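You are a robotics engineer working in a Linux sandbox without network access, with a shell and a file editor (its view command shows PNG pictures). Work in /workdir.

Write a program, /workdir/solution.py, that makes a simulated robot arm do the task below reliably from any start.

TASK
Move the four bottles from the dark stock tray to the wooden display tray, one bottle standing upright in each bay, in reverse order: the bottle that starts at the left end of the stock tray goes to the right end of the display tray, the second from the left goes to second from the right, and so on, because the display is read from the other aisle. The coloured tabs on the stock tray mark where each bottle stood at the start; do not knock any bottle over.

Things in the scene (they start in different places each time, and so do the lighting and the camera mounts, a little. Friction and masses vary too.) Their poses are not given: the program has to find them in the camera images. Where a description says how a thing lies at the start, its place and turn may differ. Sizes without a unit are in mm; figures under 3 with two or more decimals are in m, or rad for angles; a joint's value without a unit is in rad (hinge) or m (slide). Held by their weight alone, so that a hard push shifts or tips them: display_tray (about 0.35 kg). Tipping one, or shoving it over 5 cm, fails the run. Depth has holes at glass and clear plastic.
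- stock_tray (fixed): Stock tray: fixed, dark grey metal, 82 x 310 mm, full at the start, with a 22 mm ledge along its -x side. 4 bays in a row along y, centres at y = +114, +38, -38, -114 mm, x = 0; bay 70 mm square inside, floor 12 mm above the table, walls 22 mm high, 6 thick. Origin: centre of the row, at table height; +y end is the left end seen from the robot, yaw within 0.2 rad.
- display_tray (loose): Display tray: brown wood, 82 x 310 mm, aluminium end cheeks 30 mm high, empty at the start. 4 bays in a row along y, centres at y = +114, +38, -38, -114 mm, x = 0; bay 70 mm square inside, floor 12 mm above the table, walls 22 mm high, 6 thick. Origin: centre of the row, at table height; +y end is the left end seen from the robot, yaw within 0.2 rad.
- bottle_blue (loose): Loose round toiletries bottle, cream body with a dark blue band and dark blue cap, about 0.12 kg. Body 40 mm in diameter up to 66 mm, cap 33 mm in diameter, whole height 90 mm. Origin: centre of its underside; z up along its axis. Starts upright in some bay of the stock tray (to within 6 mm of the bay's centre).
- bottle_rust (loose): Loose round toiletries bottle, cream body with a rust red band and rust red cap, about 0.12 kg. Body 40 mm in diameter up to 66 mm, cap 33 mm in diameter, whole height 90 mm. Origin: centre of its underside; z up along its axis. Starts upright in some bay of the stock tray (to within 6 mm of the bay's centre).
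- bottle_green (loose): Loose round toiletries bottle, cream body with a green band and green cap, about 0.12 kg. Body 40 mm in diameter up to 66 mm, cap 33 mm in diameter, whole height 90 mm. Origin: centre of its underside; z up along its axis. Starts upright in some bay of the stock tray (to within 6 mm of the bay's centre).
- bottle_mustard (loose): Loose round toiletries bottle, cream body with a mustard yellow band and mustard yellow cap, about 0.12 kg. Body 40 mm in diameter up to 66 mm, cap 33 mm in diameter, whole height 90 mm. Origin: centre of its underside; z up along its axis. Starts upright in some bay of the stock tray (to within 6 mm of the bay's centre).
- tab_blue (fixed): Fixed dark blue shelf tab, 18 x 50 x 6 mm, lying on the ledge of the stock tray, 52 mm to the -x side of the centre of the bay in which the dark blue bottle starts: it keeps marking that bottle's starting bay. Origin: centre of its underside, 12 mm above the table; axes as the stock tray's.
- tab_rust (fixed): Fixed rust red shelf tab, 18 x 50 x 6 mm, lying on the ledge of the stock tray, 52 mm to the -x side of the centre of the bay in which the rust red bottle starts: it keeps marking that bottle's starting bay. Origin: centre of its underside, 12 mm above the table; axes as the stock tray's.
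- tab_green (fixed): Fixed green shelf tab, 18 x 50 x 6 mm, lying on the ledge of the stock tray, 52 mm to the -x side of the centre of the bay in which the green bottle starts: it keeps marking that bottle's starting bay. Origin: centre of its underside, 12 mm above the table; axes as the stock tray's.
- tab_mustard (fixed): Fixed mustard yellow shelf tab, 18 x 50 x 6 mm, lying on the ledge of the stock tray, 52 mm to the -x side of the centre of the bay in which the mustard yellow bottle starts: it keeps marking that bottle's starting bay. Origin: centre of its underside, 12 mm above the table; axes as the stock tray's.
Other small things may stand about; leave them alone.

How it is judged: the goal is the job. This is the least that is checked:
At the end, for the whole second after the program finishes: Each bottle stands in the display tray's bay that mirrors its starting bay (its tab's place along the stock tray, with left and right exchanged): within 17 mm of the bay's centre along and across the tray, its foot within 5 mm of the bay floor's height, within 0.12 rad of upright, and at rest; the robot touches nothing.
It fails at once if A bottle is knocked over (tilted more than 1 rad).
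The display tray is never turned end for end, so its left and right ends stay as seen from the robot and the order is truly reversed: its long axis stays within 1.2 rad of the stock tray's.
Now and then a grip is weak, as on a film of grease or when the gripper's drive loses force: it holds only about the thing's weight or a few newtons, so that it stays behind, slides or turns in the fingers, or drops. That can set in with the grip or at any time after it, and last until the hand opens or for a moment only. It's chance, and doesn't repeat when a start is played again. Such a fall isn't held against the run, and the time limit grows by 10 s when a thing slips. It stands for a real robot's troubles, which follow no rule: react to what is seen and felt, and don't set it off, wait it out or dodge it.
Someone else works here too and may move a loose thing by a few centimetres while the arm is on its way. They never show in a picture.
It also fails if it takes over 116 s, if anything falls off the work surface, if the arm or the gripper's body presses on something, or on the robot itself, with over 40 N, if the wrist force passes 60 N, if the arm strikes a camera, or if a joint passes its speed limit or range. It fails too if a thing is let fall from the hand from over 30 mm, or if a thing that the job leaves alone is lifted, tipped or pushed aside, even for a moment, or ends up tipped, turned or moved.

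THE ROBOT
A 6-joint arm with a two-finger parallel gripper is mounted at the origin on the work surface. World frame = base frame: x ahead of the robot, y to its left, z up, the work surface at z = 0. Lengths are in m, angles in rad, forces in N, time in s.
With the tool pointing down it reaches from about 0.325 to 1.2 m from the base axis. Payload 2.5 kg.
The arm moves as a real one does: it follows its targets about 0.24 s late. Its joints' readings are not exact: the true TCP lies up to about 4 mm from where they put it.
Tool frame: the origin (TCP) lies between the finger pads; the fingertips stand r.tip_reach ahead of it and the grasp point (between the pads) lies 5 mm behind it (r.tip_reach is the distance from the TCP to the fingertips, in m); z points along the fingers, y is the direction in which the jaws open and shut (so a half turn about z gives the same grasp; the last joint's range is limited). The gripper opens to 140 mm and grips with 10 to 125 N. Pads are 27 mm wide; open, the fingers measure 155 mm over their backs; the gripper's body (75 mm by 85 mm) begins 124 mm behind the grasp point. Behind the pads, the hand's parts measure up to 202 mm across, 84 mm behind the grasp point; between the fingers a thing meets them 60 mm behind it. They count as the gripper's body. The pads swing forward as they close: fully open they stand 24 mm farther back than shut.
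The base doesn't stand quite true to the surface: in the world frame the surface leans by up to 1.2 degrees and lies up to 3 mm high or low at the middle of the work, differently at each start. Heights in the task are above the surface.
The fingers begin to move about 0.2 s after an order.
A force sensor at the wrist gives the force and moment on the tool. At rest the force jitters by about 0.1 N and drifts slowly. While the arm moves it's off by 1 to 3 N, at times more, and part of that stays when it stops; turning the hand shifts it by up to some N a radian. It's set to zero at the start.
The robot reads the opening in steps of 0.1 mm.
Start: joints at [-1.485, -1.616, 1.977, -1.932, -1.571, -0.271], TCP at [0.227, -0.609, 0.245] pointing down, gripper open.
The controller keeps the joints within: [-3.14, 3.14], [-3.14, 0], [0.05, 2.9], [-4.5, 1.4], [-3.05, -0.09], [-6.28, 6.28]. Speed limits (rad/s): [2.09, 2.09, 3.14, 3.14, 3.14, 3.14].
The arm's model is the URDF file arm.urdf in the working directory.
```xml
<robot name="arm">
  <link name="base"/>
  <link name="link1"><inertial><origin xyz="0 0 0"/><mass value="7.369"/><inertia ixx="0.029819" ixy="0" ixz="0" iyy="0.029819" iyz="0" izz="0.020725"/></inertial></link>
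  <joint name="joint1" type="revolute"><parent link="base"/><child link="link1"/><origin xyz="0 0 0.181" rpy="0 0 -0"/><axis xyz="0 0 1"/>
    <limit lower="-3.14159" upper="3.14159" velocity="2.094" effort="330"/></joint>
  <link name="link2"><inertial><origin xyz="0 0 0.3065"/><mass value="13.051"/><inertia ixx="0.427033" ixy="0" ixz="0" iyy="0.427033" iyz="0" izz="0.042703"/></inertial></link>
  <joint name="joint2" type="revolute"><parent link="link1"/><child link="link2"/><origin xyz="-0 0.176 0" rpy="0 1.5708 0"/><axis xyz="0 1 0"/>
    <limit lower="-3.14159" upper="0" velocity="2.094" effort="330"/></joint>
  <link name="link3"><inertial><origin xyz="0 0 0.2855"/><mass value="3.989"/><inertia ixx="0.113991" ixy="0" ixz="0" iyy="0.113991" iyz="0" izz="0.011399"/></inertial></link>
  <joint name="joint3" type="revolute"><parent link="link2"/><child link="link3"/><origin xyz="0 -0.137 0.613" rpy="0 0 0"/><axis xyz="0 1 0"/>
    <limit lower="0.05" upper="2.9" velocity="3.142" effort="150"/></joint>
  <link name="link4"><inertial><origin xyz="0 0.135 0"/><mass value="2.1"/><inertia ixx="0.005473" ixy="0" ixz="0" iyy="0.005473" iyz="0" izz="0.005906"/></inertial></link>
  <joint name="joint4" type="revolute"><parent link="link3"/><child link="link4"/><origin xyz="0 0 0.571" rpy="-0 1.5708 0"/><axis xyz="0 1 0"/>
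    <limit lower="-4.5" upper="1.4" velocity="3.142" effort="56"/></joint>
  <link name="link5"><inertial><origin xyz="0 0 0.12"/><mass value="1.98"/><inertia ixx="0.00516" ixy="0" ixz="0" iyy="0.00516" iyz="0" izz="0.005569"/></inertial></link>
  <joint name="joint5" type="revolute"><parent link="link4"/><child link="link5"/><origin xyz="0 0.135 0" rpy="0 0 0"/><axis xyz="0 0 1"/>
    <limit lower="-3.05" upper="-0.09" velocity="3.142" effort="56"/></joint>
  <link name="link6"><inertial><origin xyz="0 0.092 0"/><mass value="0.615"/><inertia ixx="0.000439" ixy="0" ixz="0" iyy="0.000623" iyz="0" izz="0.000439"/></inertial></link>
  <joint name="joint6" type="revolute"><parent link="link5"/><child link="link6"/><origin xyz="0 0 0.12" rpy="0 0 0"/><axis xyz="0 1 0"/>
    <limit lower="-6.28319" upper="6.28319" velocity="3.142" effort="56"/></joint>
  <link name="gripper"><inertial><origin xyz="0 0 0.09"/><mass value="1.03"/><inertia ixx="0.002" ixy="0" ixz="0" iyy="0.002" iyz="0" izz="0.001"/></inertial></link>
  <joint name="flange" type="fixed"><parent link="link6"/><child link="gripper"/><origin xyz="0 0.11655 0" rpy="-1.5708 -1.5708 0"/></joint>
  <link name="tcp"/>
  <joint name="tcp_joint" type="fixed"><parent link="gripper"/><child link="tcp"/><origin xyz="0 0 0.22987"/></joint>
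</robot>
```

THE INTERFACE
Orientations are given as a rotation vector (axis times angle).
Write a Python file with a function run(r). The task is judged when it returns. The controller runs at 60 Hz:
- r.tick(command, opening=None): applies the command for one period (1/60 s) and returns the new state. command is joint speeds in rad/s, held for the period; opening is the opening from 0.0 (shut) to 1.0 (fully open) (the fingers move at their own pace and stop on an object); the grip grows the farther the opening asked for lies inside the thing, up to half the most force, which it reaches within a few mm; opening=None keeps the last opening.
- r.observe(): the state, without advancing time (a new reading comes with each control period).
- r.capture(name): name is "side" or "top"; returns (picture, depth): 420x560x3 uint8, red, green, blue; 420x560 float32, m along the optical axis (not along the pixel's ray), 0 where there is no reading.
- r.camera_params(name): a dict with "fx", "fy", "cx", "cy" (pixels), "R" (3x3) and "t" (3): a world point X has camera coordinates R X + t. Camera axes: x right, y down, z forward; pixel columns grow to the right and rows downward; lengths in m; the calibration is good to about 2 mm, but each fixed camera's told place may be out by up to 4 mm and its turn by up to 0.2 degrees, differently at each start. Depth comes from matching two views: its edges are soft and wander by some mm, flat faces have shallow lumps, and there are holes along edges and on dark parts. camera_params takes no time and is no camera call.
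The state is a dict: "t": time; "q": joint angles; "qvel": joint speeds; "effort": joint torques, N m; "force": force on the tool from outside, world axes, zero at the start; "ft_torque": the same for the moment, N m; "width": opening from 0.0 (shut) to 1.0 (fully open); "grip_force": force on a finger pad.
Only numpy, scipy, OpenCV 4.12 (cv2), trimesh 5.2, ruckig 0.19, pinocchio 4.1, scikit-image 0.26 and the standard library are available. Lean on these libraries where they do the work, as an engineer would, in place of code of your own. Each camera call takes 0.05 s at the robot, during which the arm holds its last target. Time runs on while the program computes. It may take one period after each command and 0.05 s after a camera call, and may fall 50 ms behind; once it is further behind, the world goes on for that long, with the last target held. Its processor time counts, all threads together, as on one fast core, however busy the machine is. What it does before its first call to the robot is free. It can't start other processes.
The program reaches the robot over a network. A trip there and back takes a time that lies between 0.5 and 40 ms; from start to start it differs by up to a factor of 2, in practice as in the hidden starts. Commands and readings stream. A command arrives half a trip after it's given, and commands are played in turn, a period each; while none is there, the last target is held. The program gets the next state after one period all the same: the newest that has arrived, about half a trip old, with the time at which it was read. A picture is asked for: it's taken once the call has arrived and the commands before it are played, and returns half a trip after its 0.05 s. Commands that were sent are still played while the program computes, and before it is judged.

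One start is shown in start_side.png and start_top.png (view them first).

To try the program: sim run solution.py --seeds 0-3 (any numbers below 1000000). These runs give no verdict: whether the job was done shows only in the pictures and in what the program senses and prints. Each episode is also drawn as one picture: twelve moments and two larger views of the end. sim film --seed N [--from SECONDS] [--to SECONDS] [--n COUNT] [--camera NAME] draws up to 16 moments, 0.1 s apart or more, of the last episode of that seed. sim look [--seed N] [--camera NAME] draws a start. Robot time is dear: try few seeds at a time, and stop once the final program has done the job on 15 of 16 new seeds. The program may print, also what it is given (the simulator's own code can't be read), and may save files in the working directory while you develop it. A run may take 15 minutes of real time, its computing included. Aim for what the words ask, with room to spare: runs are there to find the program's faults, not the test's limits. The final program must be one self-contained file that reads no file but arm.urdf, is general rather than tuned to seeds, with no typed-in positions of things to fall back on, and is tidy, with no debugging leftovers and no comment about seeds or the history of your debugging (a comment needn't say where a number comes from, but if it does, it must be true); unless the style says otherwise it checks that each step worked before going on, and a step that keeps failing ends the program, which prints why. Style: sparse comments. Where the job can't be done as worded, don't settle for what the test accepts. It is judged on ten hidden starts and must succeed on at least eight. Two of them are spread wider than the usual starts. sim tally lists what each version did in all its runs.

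View /workdir/start_side.png

View /workdir/start_top.png

```bash
cd /workdir; ls -la; sim --help; sim run --help; sim look --help; nproc; python -V
```

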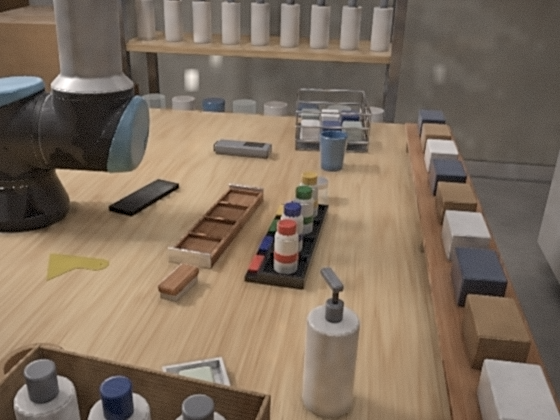

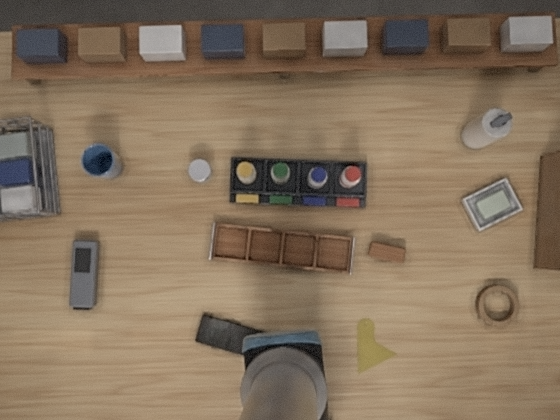

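```text
total 668
drwxr-xr-x  3 agent agent   4096 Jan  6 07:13 .
drwxr-xr-x 23 root  root    4096 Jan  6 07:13 ..
-rw-r--r--  1 agent agent   2862 Jan  1  1970 arm.urdf
drwxr-xr-x  2 agent agent   4096 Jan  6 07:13 pics
-rw-r--r--  1 agent agent 335825 Jan  1  1970 start_side.png
-rw-r--r--  1 agent agent 330127 Jan  1  1970 start_top.png
usage: sim [-h] {run,look,film,tally} ...

positional arguments:
  {run,look,film,tally}

options:
  -h, --help            show this help message and exit
usage: sim run [-h] [--seeds SEEDS] [--film] program

positional arguments:
  program

options:
  -h, --help     show this help message and exit
  --seeds SEEDS
  --film
usage: sim look [-h] [--seed SEED] [--camera CAMERA]

options:
  -h, --help       show this help message and exit
  --seed SEED
  --camera CAMERA
4
Python 3.13.15
```

```bash
cd /workdir; mkdir -p dev; cat > dev/grab.py <<'E'
import numpy as np, pickle, time, os
def run(r):
    d={}
    for n in ("top","side"):
        d[n]=[r.capture(n) for _ in range(3)]
        d[n+"_p"]=r.camera_params(n)
    d["s"]=r.observe()
    print(r.tip_reach, d["s"], d["top_p"], d["side_p"], [a for a in dir(r) if a[0]!='_'])
    k=len([f for f in os.listdir("/workdir/dev") if f.startswith("g_")])
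    pickle.dump(d,open(f"/workdir/dev/g_{time.time_ns()}.pkl","wb"))
E
time sim run dev/grab.py --seeds 0-7; ls dev pics; cat arm.urdf | head -5
```

```text
seed 0: ran (1.62 s)
  peaks (forces smoothed over 0.04 s; joint_speed as a share of its limit): {'wrist_N': 0.03, 'joint_speed': 0.0}
  printed:
    0.014 {'t': 0.3167, 'q': array([-1.48500175, -1.61630335,  1.97740788, -1.93189655, -1.57079642,
           -0.2709949 ]), 'qvel': array([ 0.00072239, -0.00071665, -0.00208145,  0.0014029 , -0.0007908 ,
           -0.00022693]), 'effort': array([-3.82834908e-01, -3.94559560e+01, -4.48237119e+01, -4.28182266e+00,
           -1.48735552e-03, -8.18049848e-04]), 'force': array([-0.04104122, -0.09559562,  0.01676327]), 'ft_torque': array([ 0.00518595,  0.00359378, -0.00151229]), 'grip_force': 0.0, 'width': 1.0003499999999999} {'fx': 521.0581274896372, 'fy': 521.0581274896372, 'cx': 277.5673316824465, 'cy': 206.7886999249947, 'R': array([[-0.00593275, -0.99994359, -0.00881012],
           [-0.9969519 ,  0.00659993, -0.07773901],
           [ 0.07779277,  0.00832206, -0.99693482]]), 't': array([0.01037829, 0.53882575, 1.14223381])} {'fx': 580.2584366634738, 'fy': 580.2584366634738, 'cx': 272.68949320529896, 'cy': 212.2340762281417, 'R': array([[ 0.99145341,  0.12997625,  0.01123835],
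           [ 0.06473375, -0.41533144, -0.90736395],
           [-0.11326813,  0.90033659, -0.42019562]]), 't': array([-0.53751551,  0.00977557,  1.211689  ])} ['IKError', 'camera_params', 'capture', 'observe', 'tick', 'tip_reach']
seed 1: ran (1.61 s)
  peaks (forces smoothed over 0.04 s; joint_speed as a share of its limit): {'wrist_N': 0.05, 'joint_speed': 0.0}
  printed:
    0.014 {'t': 0.3083, 'q': array([-1.48499372, -1.61629754,  1.97740055, -1.93190144, -1.57079992,
           -0.27100027]), 'qvel': array([ 1.77395640e-04, -1.64158372e-03, -1.18693467e-03,  6.83483345e-04,
            4.42819841e-05, -6.04754018e-04]), 'effort': array([ 6.76700172e-01, -4.03198791e+01, -4.46315086e+01, -4.24592320e+00,
            4.41033869e-02, -1.83464118e-02]), 'force': array([ 0.04101104,  0.18866924, -0.05484176]), 'ft_torque': array([ 0.00030337,  0.00108441, -0.00044085]), 'grip_force': 0.0, 'width': 1.0003499999999999} {'fx': 521.0581274896372, 'fy': 521.0581274896372, 'cx': 277.5673316824465, 'cy': 206.7886999249947, 'R': array([[-2.02045339e-02, -9.99795820e-01,  3.06888773e-04],
           [-9.97256664e-01,  2.01313564e-02, -7.12311350e-02],
           [ 7.12104130e-02, -1.74523875e-03, -9.97459789e-01]]), 't': array([0.03037176, 0.53680626, 1.16687276])} {'fx': 580.2584366634738, 'fy': 580.2584366634738, 'cx': 272.68949320529896, 'cy': 212.2340762281417, 'R': array([[ 0.99243274,  0.115601  , -0.04139638],
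           [ 0.01423187, -0.44315441, -0.89633232],
           [-0.1219619 ,  0.88896039, -0.44144617]]), 't': array([-0.53506251,  0.03812289,  1.20895954])} ['IKError', 'camera_params', 'capture', 'observe', 'tick', 'tip_reach']
seed 2: ran (1.62 s)
  peaks (forces smoothed over 0.04 s; joint_speed as a share of its limit): {'wrist_N': 0.04, 'joint_speed': 0.0}
  printed:
    0.014 {'t': 0.3167, 'q': array([-1.48501168, -1.61630079,  1.97740076, -1.93189553, -1.57080062,
           -0.27100356]), 'qvel': array([ 0.00091276,  0.00205386, -0.00110361,  0.00044236,  0.00072087,
           -0.00014698]), 'effort': array([-6.27409810e-01, -3.92549595e+01, -4.48774586e+01, -4.27701791e+00,
           -1.31864294e-02,  5.84340062e-03]), 'force': array([ 0.10186931, -0.10582855, -0.07879095]), 'ft_torque': array([0.00259129, 0.00462324, 0.00041255]), 'grip_force': 0.0, 'width': 1.0003499999999999} {'fx': 521.0581274896372, 'fy': 521.0581274896372, 'cx': 277.5673316824465, 'cy': 206.7886999249947, 'R': array([[ 0.01484834, -0.99980996,  0.01263238],
           [-0.99619059, -0.01587795, -0.08574501],
           [ 0.08592929, -0.01131109, -0.99623703]]), 't': array([-2.22183911e-04,  5.40223103e-01,  1.16118207e+00])} {'fx': 580.2584366634738, 'fy': 580.2584366634738, 'cx': 272.68949320529896, 'cy': 212.2340762281417, 'R': array([[ 0.99228354,  0.12284452,  0.0168109 ],
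           [ 0.07073391, -0.44949818, -0.89047633],
           [-0.10183367,  0.88479411, -0.45471891]]), 't': array([-0.54377344, -0.00354538,  1.20577407])} ['IKError', 'camera_params', 'capture', 'observe', 'tick', 'tip_reach']
seed 3: ran (1.61 s)
  peaks (forces smoothed over 0.04 s; joint_speed as a share of its limit): {'wrist_N': 0.03, 'joint_speed': 0.0}
  printed:
    0.014 {'t': 0.3083, 'q': array([-1.48500575, -1.61631054,  1.97740185, -1.931895  , -1.57079056,
           -0.27099632]), 'qvel': array([-0.00109909,  0.00121107,  0.00080176,  0.00106638,  0.0005633 ,
           -0.00092762]), 'effort': array([-9.27280726e-01, -3.99950817e+01, -4.46981590e+01, -4.28086703e+00,
           -4.23076701e-02,  6.25871104e-04]), 'force': array([0.13665571, 0.14261122, 0.06947839]), 'ft_torque': array([-0.00514411,  0.00634536, -0.00494692]), 'grip_force': 0.0, 'width': 1.0003499999999999} {'fx': 521.0581274896372, 'fy': 521.0581274896372, 'cx': 277.5673316824465, 'cy': 206.7886999249947, 'R': array([[ 0.02357705, -0.99960604, -0.01522781],
           [-0.99706552, -0.02240198, -0.07320182],
           [ 0.07283185,  0.01690901, -0.99720089]]), 't': array([0.02243994, 0.51898238, 1.16607526])} {'fx': 580.2584366634738, 'fy': 580.2584366634738, 'cx': 272.68949320529896, 'cy': 212.2340762281417, 'R': array([[ 0.99148093,  0.12707965,  0.02857148],
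           [ 0.0802784 , -0.42345869, -0.90235144],
           [-0.10257166,  0.89695792, -0.43005297]]), 't': array([-0.52195773,  0.00391096,  1.18199654])} ['IKError', 'camera_params', 'capture', 'observe', 'tick', 'tip_reach']
seed 4: ran (1.61 s)
  peaks (forces smoothed over 0.04 s; joint_speed as a share of its limit): {'wrist_N': 0.03, 'joint_speed': 0.0}
  printed:
    0.014 {'t': 0.3083, 'q': array([-1.48500457, -1.61630569,  1.97740104, -1.93190387, -1.57080407,
           -0.27099667]), 'qvel': array([ 1.75200423e-04,  1.14707419e-03, -4.70815116e-04,  3.18717186e-04,
           -1.77221313e-04,  6.66137231e-05]), 'effort': array([ 6.04281992e-01, -4.05261744e+01, -4.45962645e+01, -4.24472108e+00,
            3.70044994e-02, -1.52279634e-03]), 'force': array([-0.01662341, -0.10574305, -0.1533793 ]), 'ft_torque': array([ 4.40182414e-03, -2.68105732e-04, -6.39299115e-06]), 'grip_force': 0.0, 'width': 1.0003499999999999} {'fx': 521.0581274896372, 'fy': 521.0581274896372, 'cx': 277.5673316824465, 'cy': 206.7886999249947, 'R': array([[ 0.01320258, -0.9998502 , -0.01119196],
           [-0.99674247, -0.01226928, -0.07971147],
           [ 0.07956221,  0.0122079 , -0.99675515]]), 't': array([0.01934538, 0.54285502, 1.16946217])} {'fx': 580.2584366634738, 'fy': 580.2584366634738, 'cx': 272.68949320529896, 'cy': 212.2340762281417, 'R': array([[ 0.9858442 ,  0.16737327, -0.00986979],
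           [ 0.06513361, -0.43655667, -0.89731593],
           [-0.15449542,  0.88397085, -0.44127849]]), 't': array([-0.50497017,  0.01746853,  1.25928664])} ['IKError', 'camera_params', 'capture', 'observe', 'tick', 'tip_reach']
seed 5: ran (1.61 s)
  peaks (forces smoothed over 0.04 s; joint_speed as a share of its limit): {'wrist_N': 0.03, 'joint_speed': 0.0}
  printed:
    0.014 {'t': 0.3083, 'q': array([-1.48500301, -1.61629152,  1.97739535, -1.93189332, -1.57079742,
           -0.27099881]), 'qvel': array([ 0.00061665, -0.00110185,  0.00058863,  0.00022671, -0.00041175,
            0.00032239]), 'effort': array([-6.10871151e-01, -3.89607448e+01, -4.49473530e+01, -4.27360581e+00,
           -6.36657145e-03,  2.71626643e-03]), 'force': array([-0.08235216, -0.06642594, -0.07087068]), 'ft_torque': array([ 1.31984816e-03, -4.71328748e-03,  2.97177031e-05]), 'grip_force': 0.0, 'width': 1.0003499999999999} {'fx': 521.0581274896372, 'fy': 521.0581274896372, 'cx': 277.5673316824465, 'cy': 206.7886999249947, 'R': array([[-1.48474818e-02, -9.99889694e-01,  3.89871871e-04],
           [-9.97267094e-01,  1.47803137e-02, -7.23870601e-02],
           [ 7.23733130e-02, -1.46357195e-03, -9.97376539e-01]]), 't': array([0.01839377, 0.52715492, 1.15628006])} {'fx': 580.2584366634738, 'fy': 580.2584366634738, 'cx': 272.68949320529896, 'cy': 212.2340762281417, 'R': array([[ 0.99350149,  0.11176871, -0.02150691],
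           [ 0.02685565, -0.41381576, -0.90996445],
           [-0.11060545,  0.90347345, -0.41412819]]), 't': array([-0.52471063,  0.04987855,  1.20455516])} ['IKError', 'camera_params', 'capture', 'observe', 'tick', 'tip_reach']
seed 6: ran (1.61 s)
  peaks (forces smoothed over 0.04 s; joint_speed as a share of its limit): {'wrist_N': 0.03, 'joint_speed': 0.0}
  printed:
    0.014 {'t': 0.3083, 'q': array([-1.48500144, -1.61629332,  1.97739561, -1.9319083 , -1.57080169,
           -0.27100038]), 'qvel': array([ 0.00133626,  0.001477  ,  0.00094421, -0.00110652,  0.00071461,
           -0.00053859]), 'effort': array([ 4.25706585e-01, -3.99709911e+01, -4.47251602e+01, -4.25808939e+00,
            2.68221056e-02,  5.27289900e-03]), 'force': array([-0.06672507, -0.02908769, -0.06369739]), 'ft_torque': array([0.00221241, 0.00394962, 0.00543132]), 'grip_force': 0.0, 'width': 1.0003499999999999} {'fx': 521.0581274896372, 'fy': 521.0581274896372, 'cx': 277.5673316824465, 'cy': 206.7886999249947, 'R': array([[ 0.01194112, -0.99992645, -0.00212185],
           [-0.99883014, -0.01182853, -0.04688758],
           [ 0.04685904,  0.00267925, -0.99889792]]), 't': array([-1.15687477e-03,  5.42489397e-01,  1.17209047e+00])} {'fx': 580.2584366634738, 'fy': 580.2584366634738, 'cx': 272.68949320529896, 'cy': 212.2340762281417, 'R': array([[ 0.98770138,  0.15577134,  0.01346401],
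           [ 0.07734996, -0.4119797 , -0.90790402],
           [-0.13587853,  0.89777949, -0.41896182]]), 't': array([-0.51902731,  0.02119765,  1.22958261])} ['IKError', 'camera_params', 'capture', 'observe', 'tick', 'tip_reach']
seed 7: ran (1.61 s)
  peaks (forces smoothed over 0.04 s; joint_speed as a share of its limit): {'wrist_N': 0.03, 'joint_speed': 0.0}
  printed:
    0.014 {'t': 0.3083, 'q': array([-1.48500298, -1.61629899,  1.97741303, -1.93190446, -1.57080013,
           -0.27100442]), 'qvel': array([-2.08954876e-03,  1.08619953e-04,  3.14350674e-05, -8.94594825e-04,
            1.25484905e-03, -8.91764198e-04]), 'effort': array([-9.34020285e-01, -3.90913889e+01, -4.49226375e+01, -4.28995768e+00,
           -2.25738162e-02,  3.22757234e-03]), 'force': array([-0.05758096, -0.12346373, -0.18745865]), 'ft_torque': array([4.67205296e-03, 1.56505227e-03, 7.90485120e-05]), 'grip_force': 0.0, 'width': 1.0003499999999999} {'fx': 521.0581274896372, 'fy': 521.0581274896372, 'cx': 277.5673316824465, 'cy': 206.7886999249947, 'R': array([[ 0.02910589, -0.99912533, -0.03002371],
           [-0.99476548, -0.02600938, -0.09881882],
           [ 0.09795149,  0.03274276, -0.99465241]]), 't': array([0.01603927, 0.5338123 , 1.13732498])} {'fx': 580.2584366634738, 'fy': 580.2584366634738, 'cx': 272.68949320529896, 'cy': 212.2340762281417, 'R': array([[ 0.9932383 ,  0.11504308, -0.01558102],
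           [ 0.03584848, -0.43157944, -0.90136234],
           [-0.11041995,  0.89470904, -0.43278535]]), 't': array([-0.51558896,  0.01905982,  1.22148831])} ['IKError', 'camera_params', 'capture', 'observe', 'tick', 'tip_reach']
8 run
dev:
g_1799219612163062631.pkl
g_1799219612185518497.pkl
g_1799219612202780570.pkl
g_1799219612270276958.pkl
g_1799219618525384412.pkl
g_1799219618528208704.pkl
g_1799219618955211929.pkl
g_1799219618969009369.pkl
grab.py

pics:
<robot name="arm">
  <link name="base"/>
  <link name="link1"><inertial><origin xyz="0 0 0"/><mass value="7.369"/><inertia ixx="0.029819" ixy="0" ixz="0" iyy="0.029819" iyz="0" izz="0.020725"/></inertial></link>
  <joint name="joint1" type="revolute"><parent link="base"/><child link="link1"/><origin xyz="0 0 0.181" rpy="0 0 -0"/><axis xyz="0 0 1"/>
    <limit lower="-3.14159" upper="3.14159" velocity="2.094" effort="330"/></joint>

real	0m13.400s
user	0m0.039s
sys	0m0.001s
```

```bash
cd /workdir; sim run dev/grab.py --seeds 8-23 >/dev/null; cat > dev/v.py <<'E'
import pickle,glob,numpy as np,cv2
F=sorted(glob.glob('dev/g_*.pkl'))
ims=[]
for f in F:
    d=pickle.load(open(f,'rb'))
    ims.append(d['top'][0][0][60:380,90:470,::-1])
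for k in range(2):
  cv2.imwrite(f'dev/m{k}.png',np.vstack([np.hstack(ims[12*k+4*i:12*k+4*i+4]) for i in range(3)]))
d=pickle.load(open(F[0],'rb'))
def cloud(dep,p):
    v,u=np.mgrid[:420,:560]
    X=np.dstack([(u-p['cx'])/p['fx']*dep,(v-p['cy'])/p['fy']*dep,dep])
    return (X-p['t'])@p['R']
out=[]
for n in('top','side'):
    im,dep=d[n][0]; P=cloud(dep,d[n+'_p'])
    h=cv2.applyColorMap(np.clip((P[...,2]+.01)/.11*255,0,255).astype('u1'),cv2.COLORMAP_TURBO);h[dep==0]=0
    s=np.s_[120:320,170:410]
    out.append(cv2.resize(np.hstack([im[s][...,::-1],h[s]]),None,fx=3.3,fy=3.3,interpolation=cv2.INTER_NEAREST))
    print(-d[n+'_p']['R'].T@d[n+'_p']['t'], np.median(abs(d[n][0][1]-d[n][1][1])))
cv2.imwrite('dev/d.png',np.vstack(out))
E
python dev/v.py
```

View /workdir/dev/m0.png

View /workdir/dev/m1.png

View /workdir/dev/d.png

```text
[0.43200294 0.01434016 1.20114345] 0.0025604367
[ 0.63843651 -0.99221482  0.52676329] 0.00309968
```

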